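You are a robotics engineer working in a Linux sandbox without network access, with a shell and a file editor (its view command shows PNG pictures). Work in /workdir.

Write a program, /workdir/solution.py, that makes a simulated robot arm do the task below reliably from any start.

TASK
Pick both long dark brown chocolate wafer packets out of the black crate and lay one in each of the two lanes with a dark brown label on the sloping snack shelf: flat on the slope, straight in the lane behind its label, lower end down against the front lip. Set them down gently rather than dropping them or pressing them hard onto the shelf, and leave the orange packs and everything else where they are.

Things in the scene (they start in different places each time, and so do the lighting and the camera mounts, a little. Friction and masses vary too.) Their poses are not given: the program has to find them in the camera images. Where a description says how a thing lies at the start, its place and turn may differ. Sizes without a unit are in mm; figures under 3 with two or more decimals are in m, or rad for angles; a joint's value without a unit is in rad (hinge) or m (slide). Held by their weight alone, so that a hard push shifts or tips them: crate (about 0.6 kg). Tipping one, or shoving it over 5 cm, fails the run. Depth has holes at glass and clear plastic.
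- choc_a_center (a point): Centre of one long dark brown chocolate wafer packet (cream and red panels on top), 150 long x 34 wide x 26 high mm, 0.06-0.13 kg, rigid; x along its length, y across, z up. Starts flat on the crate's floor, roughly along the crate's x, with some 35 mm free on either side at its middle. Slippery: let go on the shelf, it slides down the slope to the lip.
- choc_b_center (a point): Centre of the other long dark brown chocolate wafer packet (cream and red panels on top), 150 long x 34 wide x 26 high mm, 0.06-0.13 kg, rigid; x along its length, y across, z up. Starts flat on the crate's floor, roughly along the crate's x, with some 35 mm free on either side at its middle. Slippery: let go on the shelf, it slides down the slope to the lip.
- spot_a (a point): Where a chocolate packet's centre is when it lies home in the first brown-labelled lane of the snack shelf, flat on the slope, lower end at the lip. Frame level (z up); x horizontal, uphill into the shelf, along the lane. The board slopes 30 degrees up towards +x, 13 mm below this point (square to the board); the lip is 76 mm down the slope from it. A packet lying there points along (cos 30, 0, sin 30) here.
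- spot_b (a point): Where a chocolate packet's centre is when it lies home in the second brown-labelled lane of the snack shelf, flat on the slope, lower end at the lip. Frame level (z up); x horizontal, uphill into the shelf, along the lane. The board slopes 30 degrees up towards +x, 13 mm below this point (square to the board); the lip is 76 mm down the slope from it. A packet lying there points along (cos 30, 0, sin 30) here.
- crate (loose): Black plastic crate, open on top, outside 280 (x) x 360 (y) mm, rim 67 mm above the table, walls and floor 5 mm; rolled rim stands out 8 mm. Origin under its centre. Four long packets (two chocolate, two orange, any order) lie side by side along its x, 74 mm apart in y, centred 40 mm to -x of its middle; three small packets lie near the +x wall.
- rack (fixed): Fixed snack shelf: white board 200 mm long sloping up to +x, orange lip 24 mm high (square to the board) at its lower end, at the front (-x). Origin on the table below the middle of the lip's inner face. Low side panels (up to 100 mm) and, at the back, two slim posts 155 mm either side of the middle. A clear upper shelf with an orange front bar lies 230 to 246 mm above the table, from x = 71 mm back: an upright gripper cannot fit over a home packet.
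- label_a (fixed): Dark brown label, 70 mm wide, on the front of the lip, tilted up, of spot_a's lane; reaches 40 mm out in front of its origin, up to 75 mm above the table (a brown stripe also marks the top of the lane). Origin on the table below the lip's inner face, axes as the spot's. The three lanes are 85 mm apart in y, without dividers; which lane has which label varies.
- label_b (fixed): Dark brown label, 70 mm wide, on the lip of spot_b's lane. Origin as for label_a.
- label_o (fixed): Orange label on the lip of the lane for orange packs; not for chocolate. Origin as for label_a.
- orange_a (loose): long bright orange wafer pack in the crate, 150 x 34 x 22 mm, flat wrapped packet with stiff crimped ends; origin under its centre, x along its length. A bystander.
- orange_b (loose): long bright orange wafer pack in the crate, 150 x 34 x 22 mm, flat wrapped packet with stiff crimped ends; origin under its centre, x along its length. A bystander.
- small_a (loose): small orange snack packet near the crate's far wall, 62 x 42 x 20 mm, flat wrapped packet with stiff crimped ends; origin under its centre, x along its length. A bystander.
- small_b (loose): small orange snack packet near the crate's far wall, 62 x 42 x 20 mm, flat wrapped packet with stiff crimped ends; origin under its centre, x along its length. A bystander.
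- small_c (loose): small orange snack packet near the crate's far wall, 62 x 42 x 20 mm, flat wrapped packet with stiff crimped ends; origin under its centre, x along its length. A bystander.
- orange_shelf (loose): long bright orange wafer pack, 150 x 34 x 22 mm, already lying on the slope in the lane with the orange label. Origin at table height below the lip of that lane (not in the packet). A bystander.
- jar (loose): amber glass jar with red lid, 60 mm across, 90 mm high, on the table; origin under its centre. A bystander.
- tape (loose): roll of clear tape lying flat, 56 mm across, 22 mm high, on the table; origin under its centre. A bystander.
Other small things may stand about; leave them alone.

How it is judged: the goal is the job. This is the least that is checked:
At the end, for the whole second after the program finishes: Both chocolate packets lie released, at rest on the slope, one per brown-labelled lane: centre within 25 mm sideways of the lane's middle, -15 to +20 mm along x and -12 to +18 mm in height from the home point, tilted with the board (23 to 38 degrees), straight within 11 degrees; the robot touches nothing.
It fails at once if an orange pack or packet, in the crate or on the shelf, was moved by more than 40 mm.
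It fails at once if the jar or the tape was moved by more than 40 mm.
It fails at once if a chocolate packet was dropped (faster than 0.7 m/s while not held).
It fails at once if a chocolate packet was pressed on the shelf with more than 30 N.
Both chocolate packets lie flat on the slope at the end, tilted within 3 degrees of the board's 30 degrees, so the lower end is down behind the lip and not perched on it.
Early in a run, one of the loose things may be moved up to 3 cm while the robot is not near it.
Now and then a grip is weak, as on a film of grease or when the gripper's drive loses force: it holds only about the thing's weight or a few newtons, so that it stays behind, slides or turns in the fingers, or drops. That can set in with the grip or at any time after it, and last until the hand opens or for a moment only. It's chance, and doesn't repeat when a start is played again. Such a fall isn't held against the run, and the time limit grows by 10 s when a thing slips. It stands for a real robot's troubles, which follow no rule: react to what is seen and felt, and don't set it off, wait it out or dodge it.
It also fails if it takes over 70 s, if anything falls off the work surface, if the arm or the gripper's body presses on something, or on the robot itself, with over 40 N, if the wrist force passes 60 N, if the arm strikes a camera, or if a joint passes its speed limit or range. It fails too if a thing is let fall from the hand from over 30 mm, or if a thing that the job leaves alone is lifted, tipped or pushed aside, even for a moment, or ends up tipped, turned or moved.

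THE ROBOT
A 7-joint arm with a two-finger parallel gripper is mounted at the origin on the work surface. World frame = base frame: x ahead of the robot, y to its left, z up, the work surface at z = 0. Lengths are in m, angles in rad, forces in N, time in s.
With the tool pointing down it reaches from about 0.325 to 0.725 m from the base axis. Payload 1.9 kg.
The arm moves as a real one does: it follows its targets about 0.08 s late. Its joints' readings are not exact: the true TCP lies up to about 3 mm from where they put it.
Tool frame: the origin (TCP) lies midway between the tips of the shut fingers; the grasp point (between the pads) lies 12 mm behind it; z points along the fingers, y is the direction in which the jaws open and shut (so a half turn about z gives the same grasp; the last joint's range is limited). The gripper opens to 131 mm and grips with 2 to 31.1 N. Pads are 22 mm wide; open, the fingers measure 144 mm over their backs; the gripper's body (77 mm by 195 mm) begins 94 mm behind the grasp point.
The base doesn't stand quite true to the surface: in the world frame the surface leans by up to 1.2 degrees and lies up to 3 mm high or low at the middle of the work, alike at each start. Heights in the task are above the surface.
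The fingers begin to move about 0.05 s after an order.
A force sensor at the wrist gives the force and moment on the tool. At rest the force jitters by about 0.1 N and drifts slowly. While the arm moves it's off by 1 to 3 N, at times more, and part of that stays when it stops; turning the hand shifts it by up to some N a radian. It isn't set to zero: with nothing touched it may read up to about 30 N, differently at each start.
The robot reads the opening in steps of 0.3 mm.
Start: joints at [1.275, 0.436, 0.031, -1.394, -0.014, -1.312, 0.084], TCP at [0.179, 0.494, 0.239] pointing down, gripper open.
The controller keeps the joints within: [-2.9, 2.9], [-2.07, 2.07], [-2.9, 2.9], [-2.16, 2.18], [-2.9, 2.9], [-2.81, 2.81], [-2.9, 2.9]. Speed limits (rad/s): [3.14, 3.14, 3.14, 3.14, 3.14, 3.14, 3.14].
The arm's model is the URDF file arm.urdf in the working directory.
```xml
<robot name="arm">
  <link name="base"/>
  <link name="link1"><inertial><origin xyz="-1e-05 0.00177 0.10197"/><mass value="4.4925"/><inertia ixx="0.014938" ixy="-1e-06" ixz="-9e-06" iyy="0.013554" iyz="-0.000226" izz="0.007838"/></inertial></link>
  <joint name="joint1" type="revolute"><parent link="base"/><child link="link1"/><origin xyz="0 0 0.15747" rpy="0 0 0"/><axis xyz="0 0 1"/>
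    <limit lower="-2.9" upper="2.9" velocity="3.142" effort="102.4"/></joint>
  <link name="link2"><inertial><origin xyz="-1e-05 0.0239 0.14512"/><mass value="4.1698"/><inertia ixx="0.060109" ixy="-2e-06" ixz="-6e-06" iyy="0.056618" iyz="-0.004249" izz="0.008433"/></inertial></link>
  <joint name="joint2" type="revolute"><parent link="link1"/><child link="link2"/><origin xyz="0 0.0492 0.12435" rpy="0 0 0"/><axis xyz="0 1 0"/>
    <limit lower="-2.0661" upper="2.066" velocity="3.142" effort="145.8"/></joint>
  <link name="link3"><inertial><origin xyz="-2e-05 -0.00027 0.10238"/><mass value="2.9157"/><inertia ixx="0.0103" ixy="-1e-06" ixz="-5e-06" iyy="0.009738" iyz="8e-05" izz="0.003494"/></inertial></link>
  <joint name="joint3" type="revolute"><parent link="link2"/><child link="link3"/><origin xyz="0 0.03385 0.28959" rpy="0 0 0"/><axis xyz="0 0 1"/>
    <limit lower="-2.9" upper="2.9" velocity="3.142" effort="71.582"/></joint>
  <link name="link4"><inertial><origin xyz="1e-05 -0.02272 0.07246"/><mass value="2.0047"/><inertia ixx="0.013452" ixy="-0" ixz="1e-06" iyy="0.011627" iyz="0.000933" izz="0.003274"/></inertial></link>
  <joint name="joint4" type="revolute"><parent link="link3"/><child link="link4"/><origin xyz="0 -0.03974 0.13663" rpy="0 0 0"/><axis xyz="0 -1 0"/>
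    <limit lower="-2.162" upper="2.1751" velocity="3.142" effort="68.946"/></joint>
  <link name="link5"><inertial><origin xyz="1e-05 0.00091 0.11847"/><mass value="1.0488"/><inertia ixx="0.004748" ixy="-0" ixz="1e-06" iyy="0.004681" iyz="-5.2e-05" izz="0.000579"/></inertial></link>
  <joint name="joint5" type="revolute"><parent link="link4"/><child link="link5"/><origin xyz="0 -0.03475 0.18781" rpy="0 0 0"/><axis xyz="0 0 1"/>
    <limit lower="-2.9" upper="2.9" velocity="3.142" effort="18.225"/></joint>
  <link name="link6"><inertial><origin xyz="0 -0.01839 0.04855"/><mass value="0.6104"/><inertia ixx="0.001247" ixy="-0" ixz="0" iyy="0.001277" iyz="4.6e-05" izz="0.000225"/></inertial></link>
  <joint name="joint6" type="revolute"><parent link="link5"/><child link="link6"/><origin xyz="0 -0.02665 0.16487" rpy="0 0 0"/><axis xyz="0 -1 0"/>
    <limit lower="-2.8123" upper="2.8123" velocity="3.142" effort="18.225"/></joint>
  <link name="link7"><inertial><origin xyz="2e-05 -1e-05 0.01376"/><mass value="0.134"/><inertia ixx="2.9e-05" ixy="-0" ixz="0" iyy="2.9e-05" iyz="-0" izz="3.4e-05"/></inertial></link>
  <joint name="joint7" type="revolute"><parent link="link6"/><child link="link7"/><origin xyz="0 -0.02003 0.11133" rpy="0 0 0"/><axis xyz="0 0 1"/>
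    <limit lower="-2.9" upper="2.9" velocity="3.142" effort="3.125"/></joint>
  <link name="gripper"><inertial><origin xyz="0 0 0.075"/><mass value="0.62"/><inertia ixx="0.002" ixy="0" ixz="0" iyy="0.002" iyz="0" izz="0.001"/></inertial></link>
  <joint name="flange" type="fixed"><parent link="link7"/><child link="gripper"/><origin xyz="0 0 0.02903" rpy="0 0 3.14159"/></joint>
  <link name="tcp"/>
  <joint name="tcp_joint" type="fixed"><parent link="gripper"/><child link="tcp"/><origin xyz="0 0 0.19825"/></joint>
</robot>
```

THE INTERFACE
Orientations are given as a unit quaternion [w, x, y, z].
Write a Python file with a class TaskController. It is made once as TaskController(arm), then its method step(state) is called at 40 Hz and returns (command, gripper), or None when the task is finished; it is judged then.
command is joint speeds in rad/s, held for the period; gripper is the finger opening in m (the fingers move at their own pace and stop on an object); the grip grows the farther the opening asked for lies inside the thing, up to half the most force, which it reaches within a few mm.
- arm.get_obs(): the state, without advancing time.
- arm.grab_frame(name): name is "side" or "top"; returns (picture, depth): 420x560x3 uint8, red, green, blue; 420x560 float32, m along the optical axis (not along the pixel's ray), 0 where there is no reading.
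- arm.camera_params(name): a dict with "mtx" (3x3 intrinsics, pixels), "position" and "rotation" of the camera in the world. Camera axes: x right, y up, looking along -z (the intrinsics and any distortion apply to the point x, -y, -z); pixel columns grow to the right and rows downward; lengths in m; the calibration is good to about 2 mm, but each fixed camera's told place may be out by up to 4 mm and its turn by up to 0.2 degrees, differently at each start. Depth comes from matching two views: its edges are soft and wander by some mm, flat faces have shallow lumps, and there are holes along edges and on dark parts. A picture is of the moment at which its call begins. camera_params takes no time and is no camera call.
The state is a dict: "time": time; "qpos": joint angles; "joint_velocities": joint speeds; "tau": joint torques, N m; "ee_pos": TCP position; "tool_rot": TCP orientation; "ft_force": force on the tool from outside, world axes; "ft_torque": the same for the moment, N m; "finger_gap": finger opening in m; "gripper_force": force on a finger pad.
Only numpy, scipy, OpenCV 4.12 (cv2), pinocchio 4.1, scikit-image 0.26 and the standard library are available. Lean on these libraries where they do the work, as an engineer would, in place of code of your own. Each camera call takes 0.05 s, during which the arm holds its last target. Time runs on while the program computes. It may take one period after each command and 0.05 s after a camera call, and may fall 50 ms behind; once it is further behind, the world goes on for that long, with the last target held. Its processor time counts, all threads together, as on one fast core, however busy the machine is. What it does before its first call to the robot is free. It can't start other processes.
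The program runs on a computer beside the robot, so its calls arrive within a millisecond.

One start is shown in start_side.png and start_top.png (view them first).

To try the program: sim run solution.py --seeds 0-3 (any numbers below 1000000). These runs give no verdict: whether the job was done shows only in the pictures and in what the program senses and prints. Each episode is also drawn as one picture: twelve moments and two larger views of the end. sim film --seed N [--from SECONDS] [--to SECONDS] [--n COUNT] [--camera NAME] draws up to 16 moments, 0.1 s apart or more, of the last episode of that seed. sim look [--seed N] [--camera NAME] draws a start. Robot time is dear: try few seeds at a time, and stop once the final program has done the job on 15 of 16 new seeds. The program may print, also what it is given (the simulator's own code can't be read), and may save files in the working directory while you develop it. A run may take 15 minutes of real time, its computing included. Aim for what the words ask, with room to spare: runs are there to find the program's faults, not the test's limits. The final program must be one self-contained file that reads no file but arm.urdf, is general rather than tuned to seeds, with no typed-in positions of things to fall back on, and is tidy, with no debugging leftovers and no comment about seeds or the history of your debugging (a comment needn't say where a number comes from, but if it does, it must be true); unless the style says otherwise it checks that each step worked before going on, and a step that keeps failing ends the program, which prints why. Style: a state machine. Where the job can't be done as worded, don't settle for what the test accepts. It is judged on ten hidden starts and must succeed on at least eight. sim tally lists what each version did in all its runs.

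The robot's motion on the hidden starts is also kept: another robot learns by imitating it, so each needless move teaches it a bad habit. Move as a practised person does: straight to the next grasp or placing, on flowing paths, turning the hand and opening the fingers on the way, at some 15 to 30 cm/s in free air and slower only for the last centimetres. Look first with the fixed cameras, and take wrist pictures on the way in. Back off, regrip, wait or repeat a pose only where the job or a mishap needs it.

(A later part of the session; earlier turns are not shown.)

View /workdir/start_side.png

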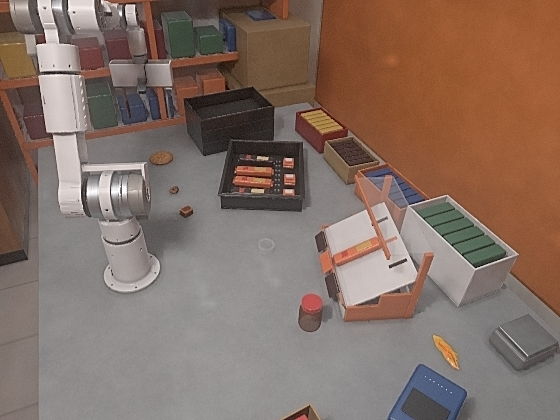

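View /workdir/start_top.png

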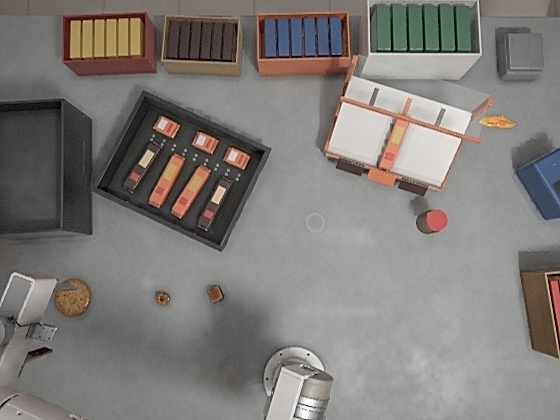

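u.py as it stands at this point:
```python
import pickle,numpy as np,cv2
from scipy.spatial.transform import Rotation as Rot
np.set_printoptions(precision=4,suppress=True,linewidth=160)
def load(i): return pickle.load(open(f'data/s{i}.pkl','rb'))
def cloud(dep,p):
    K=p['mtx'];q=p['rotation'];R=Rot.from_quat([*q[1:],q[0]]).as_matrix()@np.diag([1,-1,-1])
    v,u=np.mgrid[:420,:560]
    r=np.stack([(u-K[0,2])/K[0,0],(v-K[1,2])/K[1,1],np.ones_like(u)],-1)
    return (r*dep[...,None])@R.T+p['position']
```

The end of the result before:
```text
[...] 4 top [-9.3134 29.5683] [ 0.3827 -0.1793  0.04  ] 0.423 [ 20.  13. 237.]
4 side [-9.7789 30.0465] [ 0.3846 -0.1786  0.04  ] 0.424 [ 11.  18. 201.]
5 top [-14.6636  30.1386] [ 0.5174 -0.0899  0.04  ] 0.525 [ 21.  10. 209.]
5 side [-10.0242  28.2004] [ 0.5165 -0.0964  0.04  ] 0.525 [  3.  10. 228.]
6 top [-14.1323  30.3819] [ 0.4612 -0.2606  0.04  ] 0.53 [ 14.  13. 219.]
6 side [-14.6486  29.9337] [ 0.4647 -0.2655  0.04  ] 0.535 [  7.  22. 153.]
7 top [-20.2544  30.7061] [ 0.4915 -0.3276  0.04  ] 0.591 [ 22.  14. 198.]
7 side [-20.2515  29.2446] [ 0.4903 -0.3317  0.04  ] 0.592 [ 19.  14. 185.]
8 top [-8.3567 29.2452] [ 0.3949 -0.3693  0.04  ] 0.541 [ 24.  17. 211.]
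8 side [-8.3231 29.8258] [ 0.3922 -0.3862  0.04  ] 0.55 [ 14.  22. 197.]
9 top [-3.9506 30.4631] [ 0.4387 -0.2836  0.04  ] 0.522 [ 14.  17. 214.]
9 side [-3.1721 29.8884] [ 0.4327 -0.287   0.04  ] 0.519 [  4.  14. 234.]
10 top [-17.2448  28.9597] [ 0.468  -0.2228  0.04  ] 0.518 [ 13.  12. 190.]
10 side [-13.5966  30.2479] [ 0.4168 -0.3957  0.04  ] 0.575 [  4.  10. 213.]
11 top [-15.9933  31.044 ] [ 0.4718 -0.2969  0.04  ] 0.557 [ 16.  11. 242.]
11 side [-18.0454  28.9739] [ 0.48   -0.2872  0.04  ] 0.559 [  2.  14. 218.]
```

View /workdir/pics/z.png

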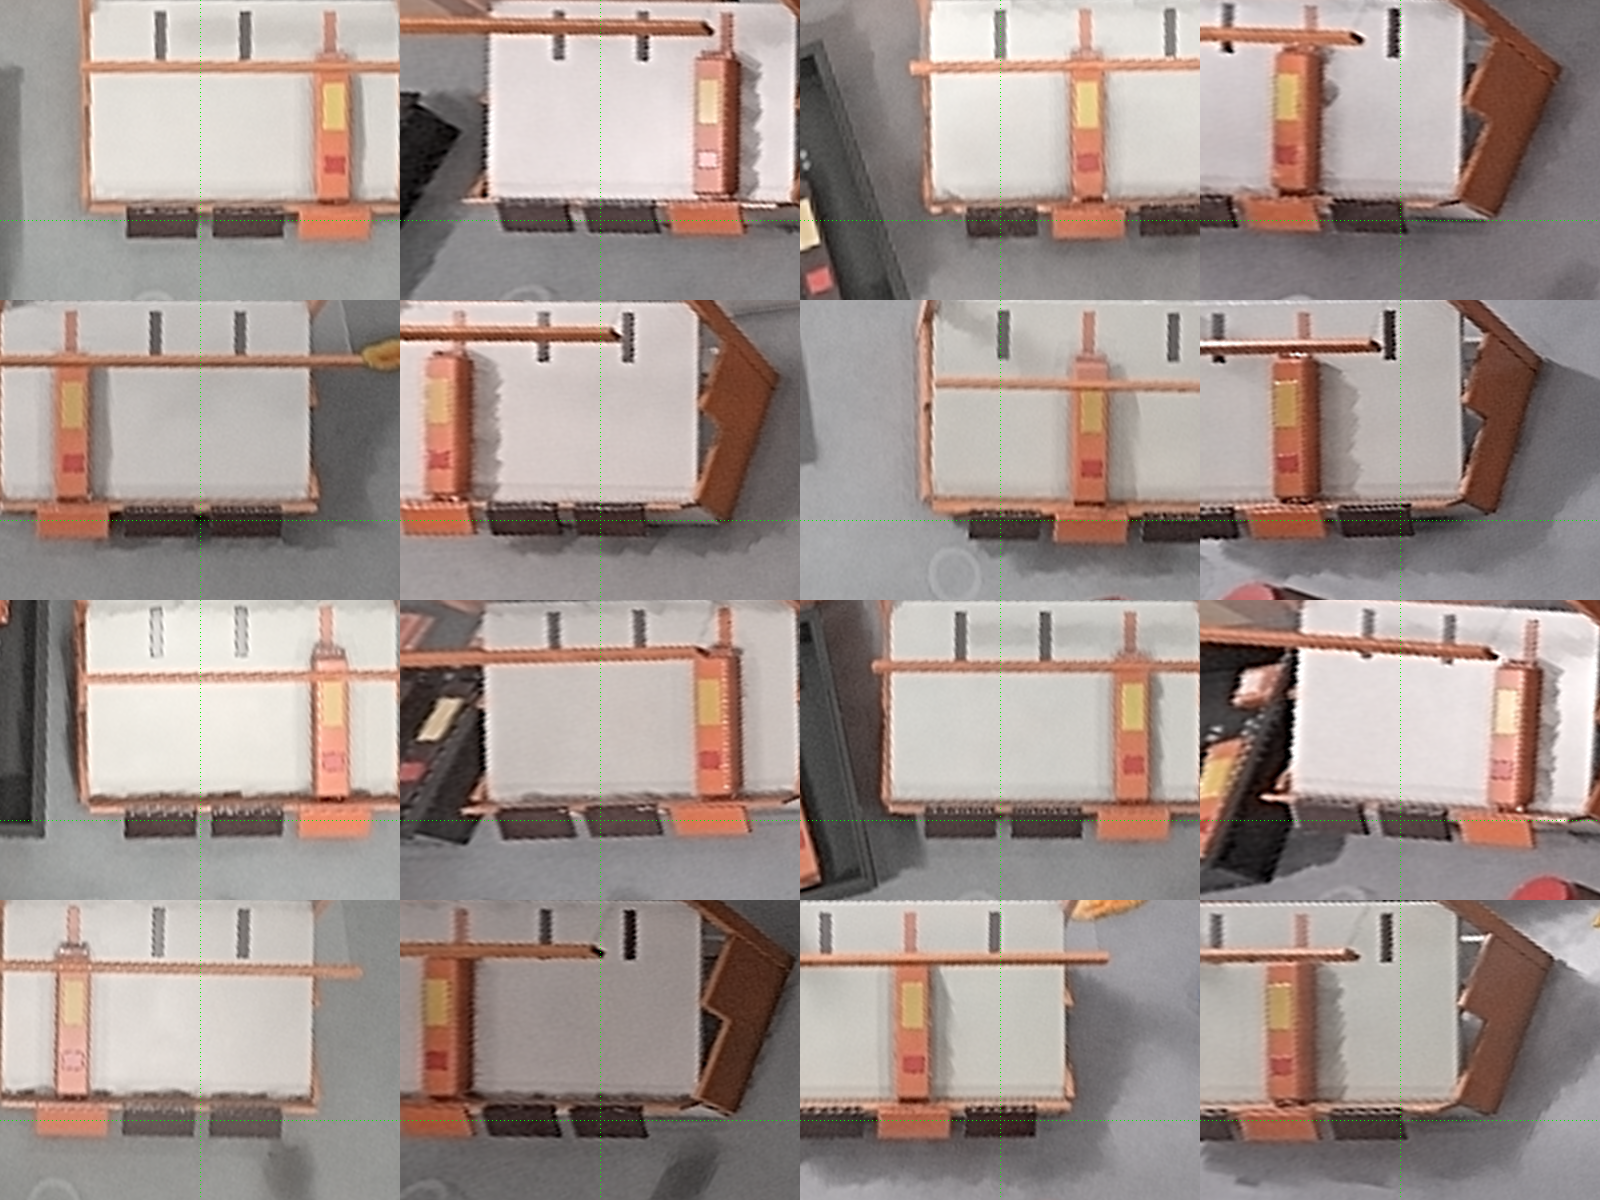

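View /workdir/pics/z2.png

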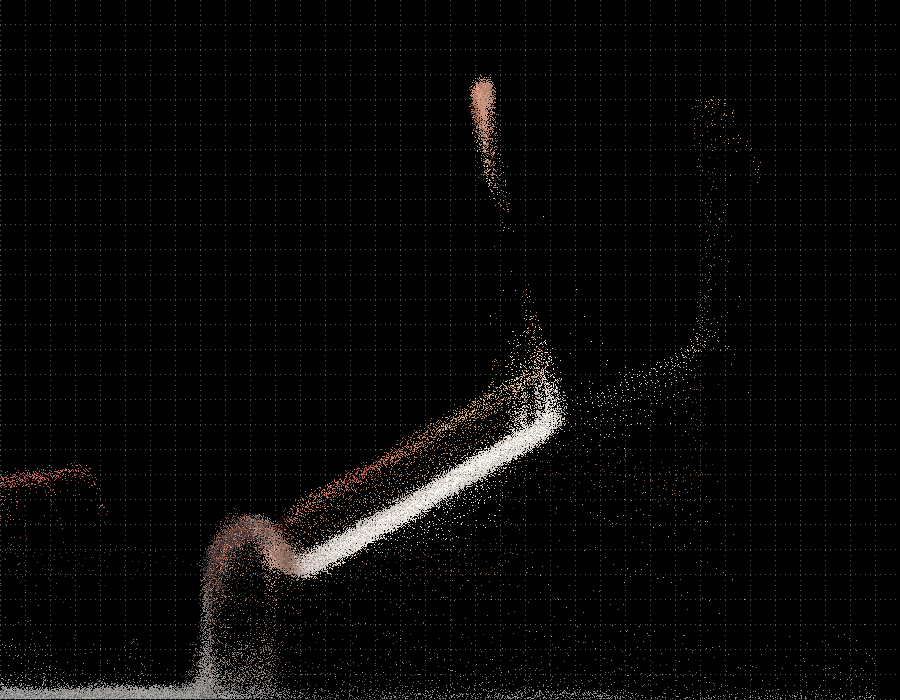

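```bash
cd /workdir; cat > k.py <<'E'
from u import *
import pinocchio as pin
m=pin.buildModelFromUrdf('arm.urdf');D=m.createData();f=m.getFrameId('tcp')
def ik(p,R,q3):
    q=np.array([0,.4,q3,-1.6,0,-1.,0])
    for _ in range(200):
        J=pin.computeFrameJacobian(m,D,q,f,pin.LOCAL_WORLD_ALIGNED);pin.framesForwardKinematics(m,D,q);M=D.oMf[f]
        e=np.r_[p-M.translation,pin.log3(R@M.rotation.T)];J[:,2]=0
        q+=.5*J.T@np.linalg.solve(J@J.T+1e-4*np.eye(6),e)
    return q
for lip in([.39,-.1],[.40,-.14],[.45,-.14],[.56,-.35]):
  for nm,(x,z) in dict(home=(.062,.095),entry=(.035,.155),front=(-.05,.19)).items():
    for q3 in(0,.6,-.6):
      o=[]
      for t in(0,10,17,23,30):
        Y=Rot.from_euler('z',-8,degrees=True).as_matrix();R=Y@Rot.from_euler('y',-t,degrees=True).as_matrix()@np.diag([1,-1,-1])
        o.append(ik(np.r_[lip,0]+Y@[x,0,z],R,q3)[3])
      print(lip,nm,q3,np.round(o,2))
E
python k.py; python - <<'E'
import sys;sys.path.insert(0,'/workdir')
from u import *
a=[cv2.resize(load(i)['top'][0][0][250:400,0:120],None,fx=5,fy=5,interpolation=cv2.INTER_CUBIC) for i in(3,7)]+[cv2.resize(load(4)['side'][0][0][0:150,80:200],None,fx=5,fy=5,interpolation=cv2.INTER_CUBIC)]
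cv2.imwrite('pics/z.png',np.hstack(a)[...,::-1])
E
```

View /workdir/pics/z.png

```text
[0.39, -0.1] home 0 [-1.8  -1.99 -2.11 -2.21 -2.3 ]
[0.39, -0.1] home 0.6 [-1.96 -2.14 -2.28 -2.41 -2.44]
[0.39, -0.1] home -0.6 [-1.64 -1.82 -1.93 -2.02 -2.1 ]
[0.39, -0.1] entry 0 [-1.81 -1.99 -2.11 -2.21 -2.32]
[0.39, -0.1] entry 0.6 [-1.95 -2.12 -2.24 -2.33 -2.44]
[0.39, -0.1] entry -0.6 [-1.67 -1.84 -1.96 -2.06 -2.16]
[0.39, -0.1] front 0 [-1.99 -2.14 -2.25 -2.34 -2.45]
[0.39, -0.1] front 0.6 [-2.11 -2.24 -2.34 -2.41 -2.49]
[0.39, -0.1] front -0.6 [-1.87 -2.03 -2.15 -2.26 -2.41]
[0.4, -0.14] home 0 [-1.74 -1.92 -2.04 -2.13 -2.19]
[0.4, -0.14] home 0.6 [-1.9  -2.08 -2.21 -2.33 -2.46]
[0.4, -0.14] home -0.6 [-1.58 -1.75 -1.86 -1.95 -2.04]
[0.4, -0.14] entry 0 [-1.75 -1.92 -2.04 -2.14 -2.23]
[0.4, -0.14] entry 0.6 [-1.89 -2.06 -2.18 -2.27 -2.36]
[0.4, -0.14] entry -0.6 [-1.6  -1.78 -1.89 -1.99 -2.08]
[0.4, -0.14] front 0 [-1.93 -2.08 -2.19 -2.27 -2.36]
[0.4, -0.14] front 0.6 [-2.06 -2.19 -2.28 -2.36 -2.43]
[0.4, -0.14] front -0.6 [-1.8  -1.96 -2.08 -2.18 -2.29]
[0.45, -0.14] home 0 [-1.57 -1.77 -1.9  -2.   -2.09]
[0.45, -0.14] home 0.6 [-1.74 -1.94 -2.08 -2.21 -2.38]
[0.45, -0.14] home -0.6 [-1.41 -1.6  -1.72 -1.82 -1.91]
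[0.45, -0.14] entry 0 [-1.59 -1.78 -1.91 -2.01 -2.12]
[0.45, -0.14] entry 0.6 [-1.75 -1.93 -2.06 -2.17 -2.29]
[0.45, -0.14] entry -0.6 [-1.44 -1.63 -1.75 -1.85 -1.95]
[0.45, -0.14] front 0 [-1.8  -1.97 -2.08 -2.17 -2.28]
[0.45, -0.14] front 0.6 [-1.93 -2.09 -2.19 -2.28 -2.37]
[0.45, -0.14] front -0.6 [-1.67 -1.83 -1.95 -2.05 -2.16]
[0.56, -0.35] home 0 [-0.7  -1.02 -1.2  -1.32 -1.44]
[0.56, -0.35] home 0.6 [-0.9  -1.22 -1.39 -1.53 -1.66]
[0.56, -0.35] home -0.6 [-0.55 -0.86 -1.03 -1.16 -1.28]
[0.56, -0.35] entry 0 [-0.76 -1.07 -1.23 -1.36 -1.48]
[0.56, -0.35] entry 0.6 [-0.95 -1.25 -1.42 -1.54 -1.67]
[0.56, -0.35] entry -0.6 [-0.61 -0.91 -1.07 -1.2  -1.32]
[0.56, -0.35] front 0 [-1.12 -1.33 -1.47 -1.57 -1.67]
[0.56, -0.35] front 0.6 [-1.29 -1.5  -1.63 -1.73 -1.84]
[0.56, -0.35] front -0.6 [-0.97 -1.18 -1.31 -1.42 -1.53]
```

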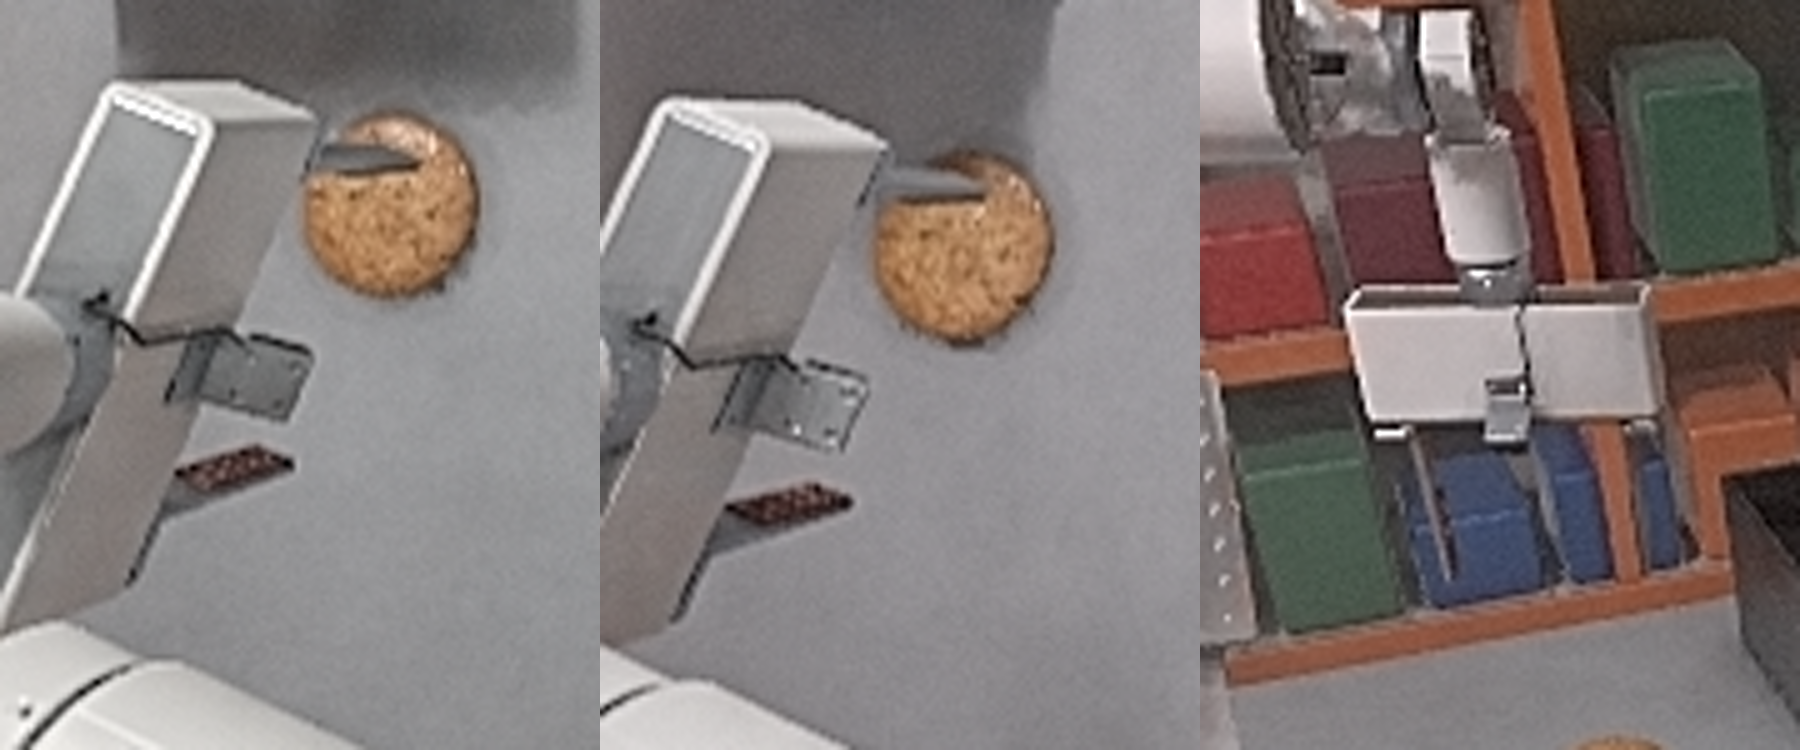

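```bash
cd /workdir; cat > solution.py <<'E'
"""Move two chocolate packets from a crate into the brown-labelled lanes of a sloping shelf.

Geometry is kept in the table frame: the world frame levelled to the measured surface.
Poses are pinocchio SE3s. The hand frame has its origin at the TCP, z up the fingers towards
the wrist, y along the jaws' travel and x away from the robot. Units are m, rad, N and s.
"""
from collections import deque
from dataclasses import dataclass
from itertools import product

import cv2
import numpy as np
import pinocchio as pin
from scipy.spatial.transform import Rotation

cv2.setNumThreads(1)

DT = 0.025
DEG = np.pi / 180

# Packet; its panels are (centre along x, length, width).
LENGTH, WIDTH, HEIGHT = 0.150, 0.034, 0.026
PANELS = ((0.022, 0.048, 0.022), (-0.036, 0.021, 0.021))

# Rack, in its own frame.
SLOPE = 30 * DEG
BOARD_Z, BOARD_HALF_WIDTH, BOARD_LENGTH = 0.050, 0.150, 0.200
BAR_X, BAR_Z, BAR_HALF_WIDTH = 0.075, 0.238, 0.162
LANES = (-0.085, 0.0, 0.085)
HOME = 0.076

# Hand, as boxes (centre, half size) in the hand frame.
BODY_BOXES = (((0, 0, 0.150), (0.039, 0.098, 0.044)),
              ((0, 0, 0.270), (0.040, 0.040, 0.080)),
              ((-0.060, 0, 0.115), (0.025, 0.020, 0.015)))
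FINGER_THICKNESS = 0.007
FINGER_ROOM = 0.014          # wanted between each open finger and the packet
TIP_BELOW_CENTRE = 0.005     # fingertips below the held packet's centre
CLEARANCE = 0.020            # wanted around the hand's body
LIP_GAP = 0.008              # the packet is set down this far above the lip

TRAVEL_Z = 0.150
FREE_SPEED, NEAR_SPEED, TOUCH_SPEED = 0.30, 0.10, 0.025
ACCELERATION = 0.9
MAX_JOINT_SPEED = 2.2
TOUCH_FORCE, BUMP_FORCE = 4.0, 12.0
MAX_FAILURES = 5


# ---------------------------------------------------------------------------- geometry

def pose(x=0.0, y=0.0, z=0.0, yaw=0.0, pitch=0.0, roll=0.0):
    return pin.SE3(pin.rpy.rpyToMatrix(float(roll), float(pitch), float(yaw)),
                   np.array([x, y, z], float))


def coordinates(frame, swivel):
    """Path coordinates: position, yaw, pitch, roll and the elbow's swivel (joint 3)."""
    return np.r_[frame.translation, pin.rpy.matrixToRpy(frame.rotation)[::-1], swivel]


def into(frame, points):
    return (points - frame.translation) @ frame.rotation


def out_of(frame, points):
    return points @ frame.rotation.T + frame.translation


def box_distance(points, boxes):
    """Distance from each point to the nearest of some axis-aligned boxes."""
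    return np.min([np.linalg.norm(np.maximum(np.abs(points - centre) - half, 0), axis=-1)
                   for centre, half in boxes], axis=0)


def robust_fit(inputs, values, tolerances):
    """Linear fit (slopes, then offset) that drops outliers at each tolerance in turn."""
    design = np.c_[inputs, np.ones(len(values))]
    keep = np.ones(len(values), bool)
    for tolerance in (*tolerances, np.inf):
        fit = np.linalg.lstsq(design[keep], values[keep], rcond=None)[0]
        residual = np.abs(values - design @ fit)
        keep = residual <= max(tolerance, np.median(residual))
    return fit


def morph(mask, operation, size):
    disc = cv2.getStructuringElement(cv2.MORPH_ELLIPSE, (size, size))
    return cv2.morphologyEx(mask.astype(np.uint8), operation, disc) > 0


def blobs(mask, min_area):
    """Pixel indices of each connected region, the largest first."""
    _, labels, stats, _ = cv2.connectedComponentsWithStats(mask.astype(np.uint8))
    for label in 1 + np.argsort(-stats[1:, cv2.CC_STAT_AREA]):
        left, top, width, height, area = stats[label]
        if area >= min_area:
            rows, cols = np.nonzero(labels[top:top + height, left:left + width] == label)
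            yield rows + top, cols + left


# ---------------------------------------------------------------------------- cameras

class Camera:
    def __init__(self, arm, name):
        self.arm, self.name = arm, name
        params = arm.camera_params(name)
        self.mtx = np.asarray(params["mtx"], float)
        rotation = Rotation.from_quat(np.roll(params["rotation"], -1)).as_matrix()
        self.frame = pin.SE3(rotation @ np.diag([1.0, -1, -1]), np.array(params["position"], float))
        rows, cols = np.mgrid[:420, :560]
        pixels = np.dstack([cols, rows, np.ones_like(rows)]).astype(np.float32)
        self.rays = cv2.transform(pixels, np.linalg.inv(self.mtx))

    def look(self):
        return View(self, *self.arm.grab_frame(self.name))


class View:
    """One picture, with a 3D point (NaN at depth holes) for each pixel."""

    def __init__(self, camera, picture, depth):
        self.camera, self.picture = camera, picture
        self.depth = cv2.medianBlur(depth, 3)
        self.depth[self.depth == 0] = np.nan
        self.correct(pose())

    def correct(self, correction):
        """Move the camera's assumed pose, for this and all later pictures."""
        self.camera.frame = correction * self.camera.frame
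        self.points = cv2.transform(self.camera.rays * self.depth[..., None],
                                    self.camera.frame.homogeneous[:3])
        x, y, self.height = cv2.split(self.points)
        self.in_reach = (x > 0.15) & (cv2.magnitude(x, y) < 0.85)

    def colour_mask(self, low, high):
        return cv2.inRange(cv2.cvtColor(self.picture, cv2.COLOR_RGB2HSV), low, high) > 0

    def orange(self):
        return self.colour_mask((4, 80, 130), (15, 255, 255))

    def sample(self, image, frame, xs, ys):
        """The image resampled on a grid in the frame's xy plane; rows follow x."""
        relative = self.camera.frame.actInv(frame)
        grid = np.array([[0, xs[1] - xs[0], xs[0]], [ys[1] - ys[0], 0, ys[0]], [0, 0, 1]])
        homography = self.camera.mtx @ relative.homogeneous[:3, [0, 1, 3]] @ grid
        return cv2.warpPerspective(image, homography, (len(ys), len(xs)),
                                   flags=cv2.INTER_LINEAR | cv2.WARP_INVERSE_MAP)


def level_cameras(views):
    """Put each camera into the table frame; returns that frame's pose in the world."""
    middle = pose(x=0.5)

    def table_frame(plane):
        return middle * pose(z=plane[2], pitch=-plane[0], roll=plane[1]) * middle.inverse()

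    planes = []
    for view in views:
        points = into(middle, view.points[view.in_reach & (np.abs(view.height) < 0.03)][::13])
        planes.append(robust_fit(points[:, :2], points[:, 2], (0.010, 0.005, 0.004)))
        view.correct(table_frame(planes[-1]).inverse())
    plane = np.mean(planes, axis=0)
    plane[2] = np.clip(plane[2], -0.003, 0.003)
    return table_frame(plane)


# ---------------------------------------------------------------------------- the rack

class Rack:
    def __init__(self, frame):
        self.frame = frame
        self.board = frame * pose(z=BOARD_Z, pitch=-SLOPE)

    def outline(self):
        """Points along the upper shelf's edges, the posts and the board's sides."""
        front, back, side = BAR_X - 0.004, 0.180, BAR_HALF_WIDTH
        edges = [((front, -side, z), (front, side, z)) for z in (BAR_Z - 0.008, BAR_Z + 0.008)]
        for y in (-side, side):
            edges += [((front, y, BAR_Z), (back, y, BAR_Z)), ((back, y, 0.1), (back, y, BAR_Z)),
                      ((0, y, BOARD_Z), (back, y, BOARD_Z + back * np.tan(SLOPE)))]
        return out_of(self.frame, np.vstack([np.linspace(a, b, 16) for a, b in edges]))

    def covers(self, point):
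        x, y, _ = into(self.board, point)
        return -0.01 < x < BOARD_LENGTH and abs(y) < BOARD_HALF_WIDTH

    def landing(self, lane, height):
        """Pose in which a packet is set down."""
        return self.board * pose(LENGTH / 2 + LIP_GAP, lane, height / 2)

    def entry(self, lane):
        """Pose of a carried packet midway between the labels and the upper shelf."""
        return self.frame * pose(0.025, lane, TRAVEL_Z, pitch=-SLOPE)

    def seen_offset(self, view):
        """How far the board seen in a view lies from this rack's, in the rack's axes."""
        points = into(self.board, view.points[view.in_reach & (view.height > BOARD_Z)])
        on_board = box_distance(points, [((0.065, 0, 0), (0.04, 0.13, 0.012))]) == 0
        along = -np.median(points[on_board, 2]) / np.sin(SLOPE)
        board = Rack(self.frame * pose(along)).board
        ys = np.arange(-0.32, 0.32, 0.001)
        strip = view.sample(view.picture, board, np.arange(0.02, 0.10, 0.002), ys)
        whiteness = np.median(strip[..., 2], axis=0)
        rise = np.gradient(cv2.GaussianBlur(whiteness[None], (0, 0), 2)[0])
        span = round(2 * BOARD_HALF_WIDTH / 0.001)
        edges = np.maximum(rise[:-span], 0) * np.maximum(-rise[span:], 0)
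        centres = ys[:-span] + BOARD_HALF_WIDTH
        flush = box_distance(points, [((0.08, 0, 0), (0.025, 0.32, 0.012))]) == 0
        rough = np.mean(np.percentile(points[flush, 1], (2, 98)))
        return np.array([along, centres[np.argmax(edges * (np.abs(centres - rough) < 0.02))], 0])

    def bar_turn(self, view):
        """How far the upper shelf's front bar is turned from this rack's."""
        xs, ys = np.arange(-0.025, 0.025, 0.001), np.arange(-0.12, 0.12, 0.002)
        strip = view.sample(view.picture, self.frame * pose(BAR_X, 0, BAR_Z), xs, ys)
        redness = cv2.GaussianBlur(strip[..., 0].astype(float) - strip[..., 2], (0, 0), 2)
        return -np.arctan(robust_fit(ys, xs[redness.argmax(axis=0)], (0.008, 0.003, 0.0015))[0])

    def brown_lanes(self, view):
        """The two lanes whose labels are not orange, or None if that is unclear."""
        redness = []
        for lane in LANES:
            label = view.sample(view.picture, self.frame * pose(-0.028, lane, 0.066),
                                np.linspace(-0.005, 0.005, 5), np.linspace(-0.025, 0.025, 20))
            redness.append(np.median(label[..., 0].astype(int) - label[..., 2]))
        first, second, orange = np.argsort(redness)
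        return [LANES[first], LANES[second]] if redness[orange] > redness[second] + 20 else None


def find_rack(top, side):
    """Locate the rack, and shift the two cameras so that they agree on where it is."""
    pale = top.colour_mask((0, 0, 100), (180, 60, 255))
    mask = pale & top.in_reach & (top.height > BOARD_Z) & (top.height < 0.14)
    for pixels in blobs(morph(morph(mask, cv2.MORPH_CLOSE, 3), cv2.MORPH_ERODE, 7) & mask, 300):
        points = top.points[pixels]
        dx, dy, _ = robust_fit(points[:, :2], points[:, 2], (0.010, 0.005))
        if abs(np.arctan(np.hypot(dx, dy)) - SLOPE) < 7 * DEG:
            break
    else:
        return None
    x, y, z = points.mean(axis=0)
    rack = Rack(pose(x, y, yaw=np.arctan2(dy, dx)) * pose(-(z - BOARD_Z) / np.tan(SLOPE)))
    for _ in range(2):
        rack = Rack(rack.frame * pose(*rack.seen_offset(top)))
        rack = Rack(rack.frame * pose(yaw=rack.bar_turn(top)))
    offsets = [rack.frame.rotation @ rack.seen_offset(view) for view in (top, side)]
    if not np.linalg.norm(offsets[1] - offsets[0]) < 0.025:
        offsets[1] = offsets[0]
    agreed = np.average(offsets, axis=0, weights=(0.6, 0.4))
    for view, offset in zip((top, side), offsets):
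        view.correct(pose(*(agreed - offset)))
    return Rack(pose(*agreed) * rack.frame)


# ---------------------------------------------------------------------------- packets

@dataclass
class Packet:
    frame: pin.SE3           # at its centre
    face_up: bool


def panel_template():
    """A chocolate packet's top in the red channel, at 1 mm a pixel."""
    x, y = np.mgrid[-60:61, -15:16] * 0.001
    bright = sum((np.abs(x - centre) <= length / 2) & (np.abs(y) <= width / 2)
                 for centre, length, width in PANELS)
    return cv2.GaussianBlur((255 * bright).astype(np.uint8), (0, 0), 1.5)


PANEL_TEMPLATE = panel_template()


def match_panels(view, face, turns):
    """Refine the pose of a packet's top face within its plane; None if no panels are there."""
    red = cv2.extractChannel(view.picture, 0)
    xs, ys = np.arange(-95, 96) * 0.001, np.arange(-35, 36) * 0.001
    best_score, best = 0.72, None
    for turn, flip in product(turns, (0, np.pi)):
        frame = face * pose(yaw=turn + flip)
        scores = cv2.matchTemplate(view.sample(red, frame, xs, ys), PANEL_TEMPLATE,
                                   cv2.TM_CCOEFF_NORMED)
        _, score, _, (col, row) = cv2.minMaxLoc(scores)
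        if score > best_score:
            shift = (np.array([row, col]) - np.array(scores.shape) // 2) * 0.001
            best_score, best = score, frame * pose(*shift)
    return best


def top_face(points, centre, yaw, rack):
    """Pose of the face that the points form along a line seen from above, or None."""
    line = pose(centre[0], centre[1], yaw=yaw)
    local = into(line, points)
    ridge = local[(np.abs(local[:, 0]) < 0.055) & (np.abs(local[:, 1]) < 0.008)]
    if len(ridge) < 60:
        return None
    rise, z = robust_fit(ridge[:, 0], ridge[:, 2], (0.010, 0.005))
    face = line * pose(z=z, pitch=-np.arctan(rise) if abs(rise) > 0.09 else 0)
    if rack.covers(face.translation):
        _, across, up = face.rotation.T @ rack.board.rotation[:, 2]
        face = face * pose(roll=np.arctan2(-across, up))
    return face


def footprint(points):
    """Centre, yaw, length and width of a rectangular patch of points seen from above."""
    flat = points[np.isfinite(points[:, 2]), :2]
    spread, axes = np.linalg.eigh(np.cov(flat.T))
    width, length = np.sqrt(12 * np.abs(spread))
    return flat.mean(axis=0), np.arctan2(axes[1, 1], axes[0, 1]), length, width


def find_packets(view, first_height, rack):
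    """Chocolate packets in a top view, found by their outline or by their cream panel."""
    low = (view.height > 0.017) & (view.height < 0.045)
    new = (view.height - first_height > 0.013) & (view.height < 0.17)
    raised = view.in_reach & (low | new)
    points = view.points[raised]
    bodies = morph(morph(raised & ~view.orange(), cv2.MORPH_CLOSE, 3), cv2.MORPH_OPEN, 7)
    cream = morph(raised & view.colour_mask((14, 25, 140), (35, 160, 255)), cv2.MORPH_OPEN, 3)
    packets = []
    for pixels in (*blobs(bodies & raised, 350), *blobs(cream, 70)):
        centre, yaw, length, width = footprint(view.points[pixels])
        known = any(np.linalg.norm(p.frame.translation[:2] - centre) < 0.03 for p in packets)
        face = None if known or width > 0.05 else top_face(points, centre, yaw, rack)
        if face is None:
            continue
        matched = match_panels(view, face, np.arange(-6, 7, 1.5) * DEG)
        if matched is not None:
            face = top_face(points, matched.translation, coordinates(matched, 0)[3], rack)
        else:
            red, _, blue = np.median(view.picture[pixels], axis=0)
            if not (abs(length - LENGTH) < 0.022 and width > 0.02 and blue < red < 150):
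                continue
        if face is not None:
            packets.append(Packet(face * pose(z=-HEIGHT / 2), matched is not None))
    return packets


def lies_home(view, rack, lane):
    """Whether a view shows a packet flat and straight in the lane, down at the lip."""
    face = match_panels(view, rack.board * pose(HOME, lane, HEIGHT), np.arange(-12, 13, 2) * DEG)
    if face is None:
        return False
    seen = rack.board.actInv(face)
    x, y, _ = seen.translation
    ridge = view.sample(view.points, face, np.linspace(-0.055, 0.055, 30),
                        np.linspace(-0.006, 0.006, 4))
    for half in np.split(into(face, ridge)[..., 2], 2):
        heights = half[np.abs(half) < 0.04]
        if len(heights) > 10 and abs(np.median(heights)) > 0.008:
            return False
    return (abs(x - HOME) < 0.014 and abs(y - lane) < 0.019
            and abs(seen.rotation[1, 0]) < np.sin(9 * DEG))


# ---------------------------------------------------------------------------- arm motion

class Kinematics:
    TOOL_IN_HAND = pose(roll=np.pi)
    SOLVED_JOINTS = [0, 1, 3, 4, 5, 6]

    def __init__(self):
        self.model = pin.buildModelFromUrdf("arm.urdf")
        self.data = self.model.createData()
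        self.tcp = self.model.getFrameId("tcp")
        self.table = pose()

    def hand(self, q):
        pin.framesForwardKinematics(self.model, self.data, q)
        return self.table.actInv(self.data.oMf[self.tcp]) * self.TOOL_IN_HAND

    def solve(self, hand, swivel, q, iterations=4):
        """Joints near q that give the hand's pose, with joint 3 at the swivel."""
        goal = self.table * hand * self.TOOL_IN_HAND
        q = q.copy()
        q[2] = swivel
        for _ in range(iterations):
            pin.framesForwardKinematics(self.model, self.data, q)
            error = pin.log6(self.data.oMf[self.tcp].actInv(goal)).vector
            if np.linalg.norm(error) < 1e-5:
                break
            jacobian = pin.computeFrameJacobian(self.model, self.data, q, self.tcp)
            jacobian = jacobian[:, self.SOLVED_JOINTS]
            change = jacobian.T @ np.linalg.solve(jacobian @ jacobian.T + 1e-5 * np.eye(6), error)
            q[self.SOLVED_JOINTS] += change / max(1, np.abs(change).max() / 0.5)
        return q

    def reaches(self, hand, swivel):
        x, y, _, yaw = coordinates(hand, swivel)[:4]
        bearing = np.arctan2(y, x)
        q = self.solve(hand, swivel, np.array([bearing, 0.5, 0, -1.6, 0, -1.0, bearing - yaw]), 15)
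        return (self.hand(q).isApprox(hand, 1e-3) and q[3] < -0.35
                and np.array_equal(q, self.clip(q, 0.06)))

    def clip(self, q, margin):
        return np.clip(q, self.model.lowerPositionLimit + margin,
                       self.model.upperPositionLimit - margin)

    def swivel_for(self, hands):
        """The least swivel that brings all these poses within the joints' ranges, or None."""
        return next((swivel for swivel in (0.0, -0.2, -0.4, -0.6, -0.8)
                     if all(self.reaches(hand, swivel) for hand in hands)), None)

    def distance(self, q, points):
        """Distance of each point from the hand, the wrist and the forearm."""
        fingers = ((0, 0, 0.05), (0.015, 0.045, 0.055))
        to_hand = box_distance(into(self.hand(q), points), (*BODY_BOXES, fingers))
        forearm = self.table.actInv(self.data.oMi[4])
        return np.minimum(to_hand, box_distance(into(forearm, points),
                                                [((0, -0.035, 0.17), (0.05, 0.06, 0.23))]))


@dataclass
class Waypoint:
    hand: pin.SE3
    swivel: float
    speed: float = FREE_SPEED    # on the way to it
    blend: float = 0.0           # its corner is rounded from this far away


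class Path:
    """Straight legs with rounded corners, timed within speed and acceleration limits."""
    METRES_PER_UNIT = np.array([1, 1, 1, 0.2, 0.2, 0.2, 0.15])
    SPACING = 0.002

    def __init__(self, start, waypoints, start_speed=0.0):
        corners = np.array([start] + [coordinates(w.hand, w.swivel) for w in waypoints])
        corners *= self.METRES_PER_UNIT
        self.points, limits = self._round(corners, waypoints)
        steps = np.diff(self.points, axis=0)
        lengths = np.linalg.norm(steps, axis=1) + 1e-9
        bends = np.linalg.norm(np.diff(steps / lengths[:, None], axis=0), axis=1) + 1e-9
        cornering = np.sqrt(ACCELERATION * np.maximum(lengths[1:], lengths[:-1]) / bends)
        speeds = np.r_[start_speed, np.minimum(limits[:-1], cornering), 0]
        gains = 2 * ACCELERATION * lengths
        for i, gain in enumerate(gains):
            speeds[i + 1] = min(speeds[i + 1], (speeds[i] ** 2 + gain) ** 0.5)
        for i, gain in reversed(list(enumerate(gains))):
            speeds[i] = min(speeds[i], (speeds[i + 1] ** 2 + gain) ** 0.5)
        self.speeds = speeds
        self.times = np.r_[0, np.cumsum(2 * lengths / (speeds[1:] + speeds[:-1]))]
        self.clock = 0.0

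    def _round(self, corners, waypoints):
        points, limits = [corners[:1]], []

        def add_curve(control, end, from_speed, to_speed):
            begin = points[-1][-1]
            count = 2 + int(np.linalg.norm(end - begin) / self.SPACING)
            t = np.linspace(0, 1, count + 1)[1:, None]
            points.append((1 - t) ** 2 * begin + 2 * t * (1 - t) * control + t ** 2 * end)
            limits.append(np.linspace(from_speed, to_speed, count))

        legs = np.diff(corners, axis=0)
        lengths = np.linalg.norm(legs, axis=1) + 1e-9
        blends = np.array([0] + [w.blend for w in waypoints[:-1]] + [0])
        shares = 1 / np.maximum(lengths, 1.05 * (blends[:-1] + blends[1:]))
        for i, waypoint in enumerate(waypoints):
            corner, blend = corners[i + 1], blends[i + 1]
            end = corner - legs[i] * shares[i] * blend
            add_curve((points[-1][-1] + end) / 2, end, waypoint.speed, waypoint.speed)
            if blend:
                add_curve(corner, corner + legs[i + 1] * shares[i + 1] * blend,
                          waypoint.speed, waypoints[i + 1].speed)
        return np.vstack(points), np.concatenate(limits)

    def at(self, time):
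        return np.array([np.interp(time, self.times, c) for c in self.points.T]) / self.METRES_PER_UNIT

    def poses(self):
        return [pose(*point[:6]) for point in self.points[::10] / self.METRES_PER_UNIT]

    @property
    def speed(self):
        return np.interp(self.clock, self.times, self.speeds)

    @property
    def overtime(self):
        return self.clock - self.times[-1]


# ---------------------------------------------------------------------------- planning

@dataclass
class Grasp:
    packet: Packet
    lane: float
    hand: pin.SE3
    held: pin.SE3            # the packet in the hand frame once the jaws have shut
    opening: float
    swivel: float
    place_swivel: float


def body_clearance(hand, points):
    return box_distance(into(hand, points), BODY_BOXES).min()


def withdrawn(hand):
    """The hand drawn back along its fingers to the travelling height."""
    return hand * pose(z=max(0.06, (TRAVEL_Z - hand.translation[2]) / hand.rotation[2, 2]))


def finger_room(neighbours, along):
    """The gap to leave on each side (+y, -y) of a packet, given points in its frame."""
    beside = neighbours[np.abs(neighbours[:, 0] - along) < 0.017, 1]
    room = []
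    for side in (beside[beside > 0], -beside[beside < 0]):
        free = np.sort(side)[3] - WIDTH / 2 if len(side) > 3 else np.inf
        room.append(np.clip((free - FINGER_THICKNESS) / 2, 0.003, FINGER_ROOM))
    return room


def plan_grasp(packet, lane, rack, scene, is_orange, kinematics):
    """The plainest grasp that has room and is in reach, both here and in the lane."""
    frame = packet.frame
    outward = frame.translation / np.linalg.norm(frame.translation) + rack.frame.rotation[:, 0]
    if frame.rotation[:, 0] @ outward < 0:
        frame = frame * pose(yaw=np.pi)
    local = into(frame, scene)
    own = (np.abs(local[:, 1]) < np.where(is_orange, 0.018, 0.029)) & (local[:, 2] < 0.022)
    neighbours = local[~own & (local[:, 2] > -0.001) & (np.abs(local[:, 1]) < 0.07)]
    outline = rack.outline()
    tall = (local[:, 2] > 0.06) & (np.linalg.norm(local[:, :2], axis=1) < 0.17)
    obstacles = np.vstack([outline, scene[tall][::4]])

    def oddness(option):
        along, lean, roll = option
        return abs(along) / 0.010 + abs(lean) / (6 * DEG) + abs(roll) / (3 * DEG)

    options = product((0, -0.015, 0.015, -0.03, 0.03, -0.045),
                      np.array([0, 5, 10, -8, -16]) * DEG, np.array([0, 3, -3, 6, -6, 10, -10]) * DEG)
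    best_cost, best = np.inf, None
    for along, lean, roll in sorted(options, key=oddness):
        cost = oddness((along, lean, roll))
        if cost >= best_cost:
            break
        left, right = finger_room(neighbours, along)
        grip = pose(along, pitch=lean) * pose(z=-TIP_BELOW_CENTRE)
        hand = frame * pose(y=(left - right) / 2) * grip * pose(roll=roll)
        in_lane = [rack.entry(lane) * grip, rack.landing(lane, HEIGHT) * grip]
        clearance = min(body_clearance(hand, obstacles),
                        body_clearance(hand * pose(z=0.07), obstacles),
                        *(body_clearance(h, outline) for h in in_lane))
        cost += max(0, CLEARANCE - clearance) / 0.002 + max(0, 0.009 - min(left, right)) / 0.001
        if clearance < 0.005 or cost >= best_cost:
            continue
        swivel = kinematics.swivel_for([hand, withdrawn(hand)])
        place_swivel = None if swivel is None else kinematics.swivel_for(in_lane)
        if place_swivel is None:
            continue
        cost += (place_swivel / 0.4) ** 2
        if cost < best_cost:
            best_cost = cost
            best = Grasp(packet, lane, hand, grip.inverse(), WIDTH + left + right, swivel, place_swivel)
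    return best


def route(start, leaving, arriving, rack, held=None, start_speed=0.0):
    """A path through both lists of waypoints, bent round the rack's corner where need be."""
    a = coordinates(leaving[-1].hand, leaving[-1].swivel) if leaving else start
    b = coordinates(arriving[0].hand, arriving[0].swivel)
    from_y, to_y = into(rack.frame, np.array([a[:3], b[:3]]))[:, 1]
    corner_y = np.clip(max(from_y, to_y, key=abs), -0.29, 0.29)
    between = a + (b - a) * np.clip((corner_y - from_y) / (to_y - from_y + 1e-9), 0.25, 0.75)
    outline = rack.outline()
    packet_box = [((0, 0, 0), (LENGTH / 2, WIDTH / 2, HEIGHT / 2))]

    def clearance(hand):
        room = body_clearance(hand, outline)
        if held is not None:
            room = min(room, box_distance(into(hand * held, outline), packet_box).min())
        return room

    wanted = min(CLEARANCE, clearance(pose(*start[:6])),
                 *(clearance(w.hand) for w in leaving + arriving)) - 0.002
    best_room, best = -1, None
    for corner_x in (None, 0.02, -0.005, -0.03):
        via = []
        if corner_x is not None:
            position = out_of(rack.frame, np.array([corner_x, corner_y, between[2]]))
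            via = [Waypoint(pose(*position, *between[3:6]), between[6], blend=0.07)]
        path = Path(start, leaving + via + arriving, start_speed)
        room = min(map(clearance, path.poses()))
        if room > best_room:
            best_room, best = room, path
        if room >= wanted:
            break
    return best

#CONTROLLER
E
cat > off.py <<'E'
from u import *
import time, solution as S
class A:
    def __init__(s,d): s.d=d;s.k=0
    def camera_params(s,n): return s.d[n+'_p']
    def grab_frame(s,n): return s.d[n][s.k]
if __name__=='__main__':
  acc=[];tiles=[]
  for i in range(12):
    d=load(i);a=A(d);K=S.Kinematics();ct,cs=S.Camera(a,'top'),S.Camera(a,'side')
    t0=time.process_time();top,side=ct.look(),cs.look();K.table=S.level_cameras([top,side]);p0=cs.frame.translation.copy();r=S.find_rack(top,side);ln=r.brown_lanes(top);t1=time.process_time()
    ps=S.find_packets(top,top.height,r);t2=time.process_time()
    print(i,S.coordinates(r.frame,0)[:4],ln,'sideshift',cs.frame.translation-p0,len(ps),round(t1-t0,3),round(t2-t1,3))
    for v in(top,side):
      t=v.sample(v.picture,r.board,np.arange(.22,-.06,-.001),np.arange(.19,-.1899,-.001)).copy();t[220,::3]=t[::3,[40,105,190,275,340]]=(0,255,0);tiles.append(t)
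    m=top.in_reach&(top.height>.012)&(top.height<.2)
    for p in ps:
      acc.append(top.sample(top.picture,p.frame*S.pose(z=.013),np.arange(-90,91)*.001,np.arange(-30,31)*.001))
      acc[-1]=np.dstack([acc[-1],1000*top.sample(top.height,p.frame*S.pose(z=.013),np.arange(-90,91)*.001,np.arange(-30,31)*.001)])
      for l in ln:
        t0=time.process_time();g=S.plan_grasp(p,l,r,top.points[m],top.orange()[m],K);t1=time.process_time()
        gi=g.held.inverse()
        pa=S.route(S.coordinates(g.hand,g.swivel),[S.Waypoint(S.withdrawn(g.hand),g.swivel,blend=.06)],[S.Waypoint(r.entry(l)*gi,g.place_swivel,blend=.04),S.Waypoint(r.landing(l,.026)*gi,g.place_swivel)],r,g.held);t2=time.process_time()
        print('    ',S.coordinates(p.frame,0)[:5],p.face_up,'inrack',S.into(r.frame,p.frame.translation)[:2].round(3),'grip',S.coordinates(gi,0)[[0,4]].round(3),'roll %.2f open %.3f'%(S.coordinates(g.hand,0)[5],g.opening),g.swivel,g.place_swivel,'clr %.3f t %.3f %.3f'%(min(S.body_clearance(h,r.outline()) for h in pa.poses()),t1-t0,t2-t1))
  m=np.nanmean(acc,0);np.set_printoptions(precision=0);print(np.c_[np.arange(-90,91),m[:,26:35,0].mean(1),m[:,26:35,3].mean(1)][::2].T);print(m[100:125,:,0].mean(0),m[50:58,:,0].mean(0))
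  cv2.imwrite('pics/z.png',np.vstack([np.hstack(tiles[r*4:r*4+4]) for r in range(6)])[...,::-1])
E
python off.py
```

View /workdir/pics/z.png

```text
0 [ 0.5292 -0.1772  0.     -0.0862] [0.0, 0.085] sideshift [0.0035 0.0033 0.    ] 2 0.056 0.076
     [ 0.5105  0.3241  0.0166 -0.0395  0.    ] True inrack [-0.062  0.498] grip [-0. -0.] roll 0.00 open 0.062 0.0 0.0 clr 0.033 t 0.006 0.004
     [ 0.5105  0.3241  0.0166 -0.0395  0.    ] True inrack [-0.062  0.498] grip [-0. -0.] roll 0.00 open 0.062 0.0 0.0 clr 0.033 t 0.004 0.003
     [ 0.5181  0.4004  0.0166 -0.2216  0.    ] True inrack [-0.061  0.574] grip [-0. -0.] roll 0.00 open 0.062 0.0 0.0 clr 0.032 t 0.005 0.004
     [ 0.5181  0.4004  0.0166 -0.2216  0.    ] True inrack [-0.061  0.574] grip [-0. -0.] roll 0.00 open 0.062 0.0 0.0 clr 0.031 t 0.005 0.004
1 [ 0.4818 -0.3926  0.     -0.0525] None sideshift [0. 0. 0.] 2 0.039 0.088
Traceback (most recent call last):
  File "/workdir/off.py", line 20, in <module>
    for l in ln:
             ^^
TypeError: 'NoneType' object is not iterable
```

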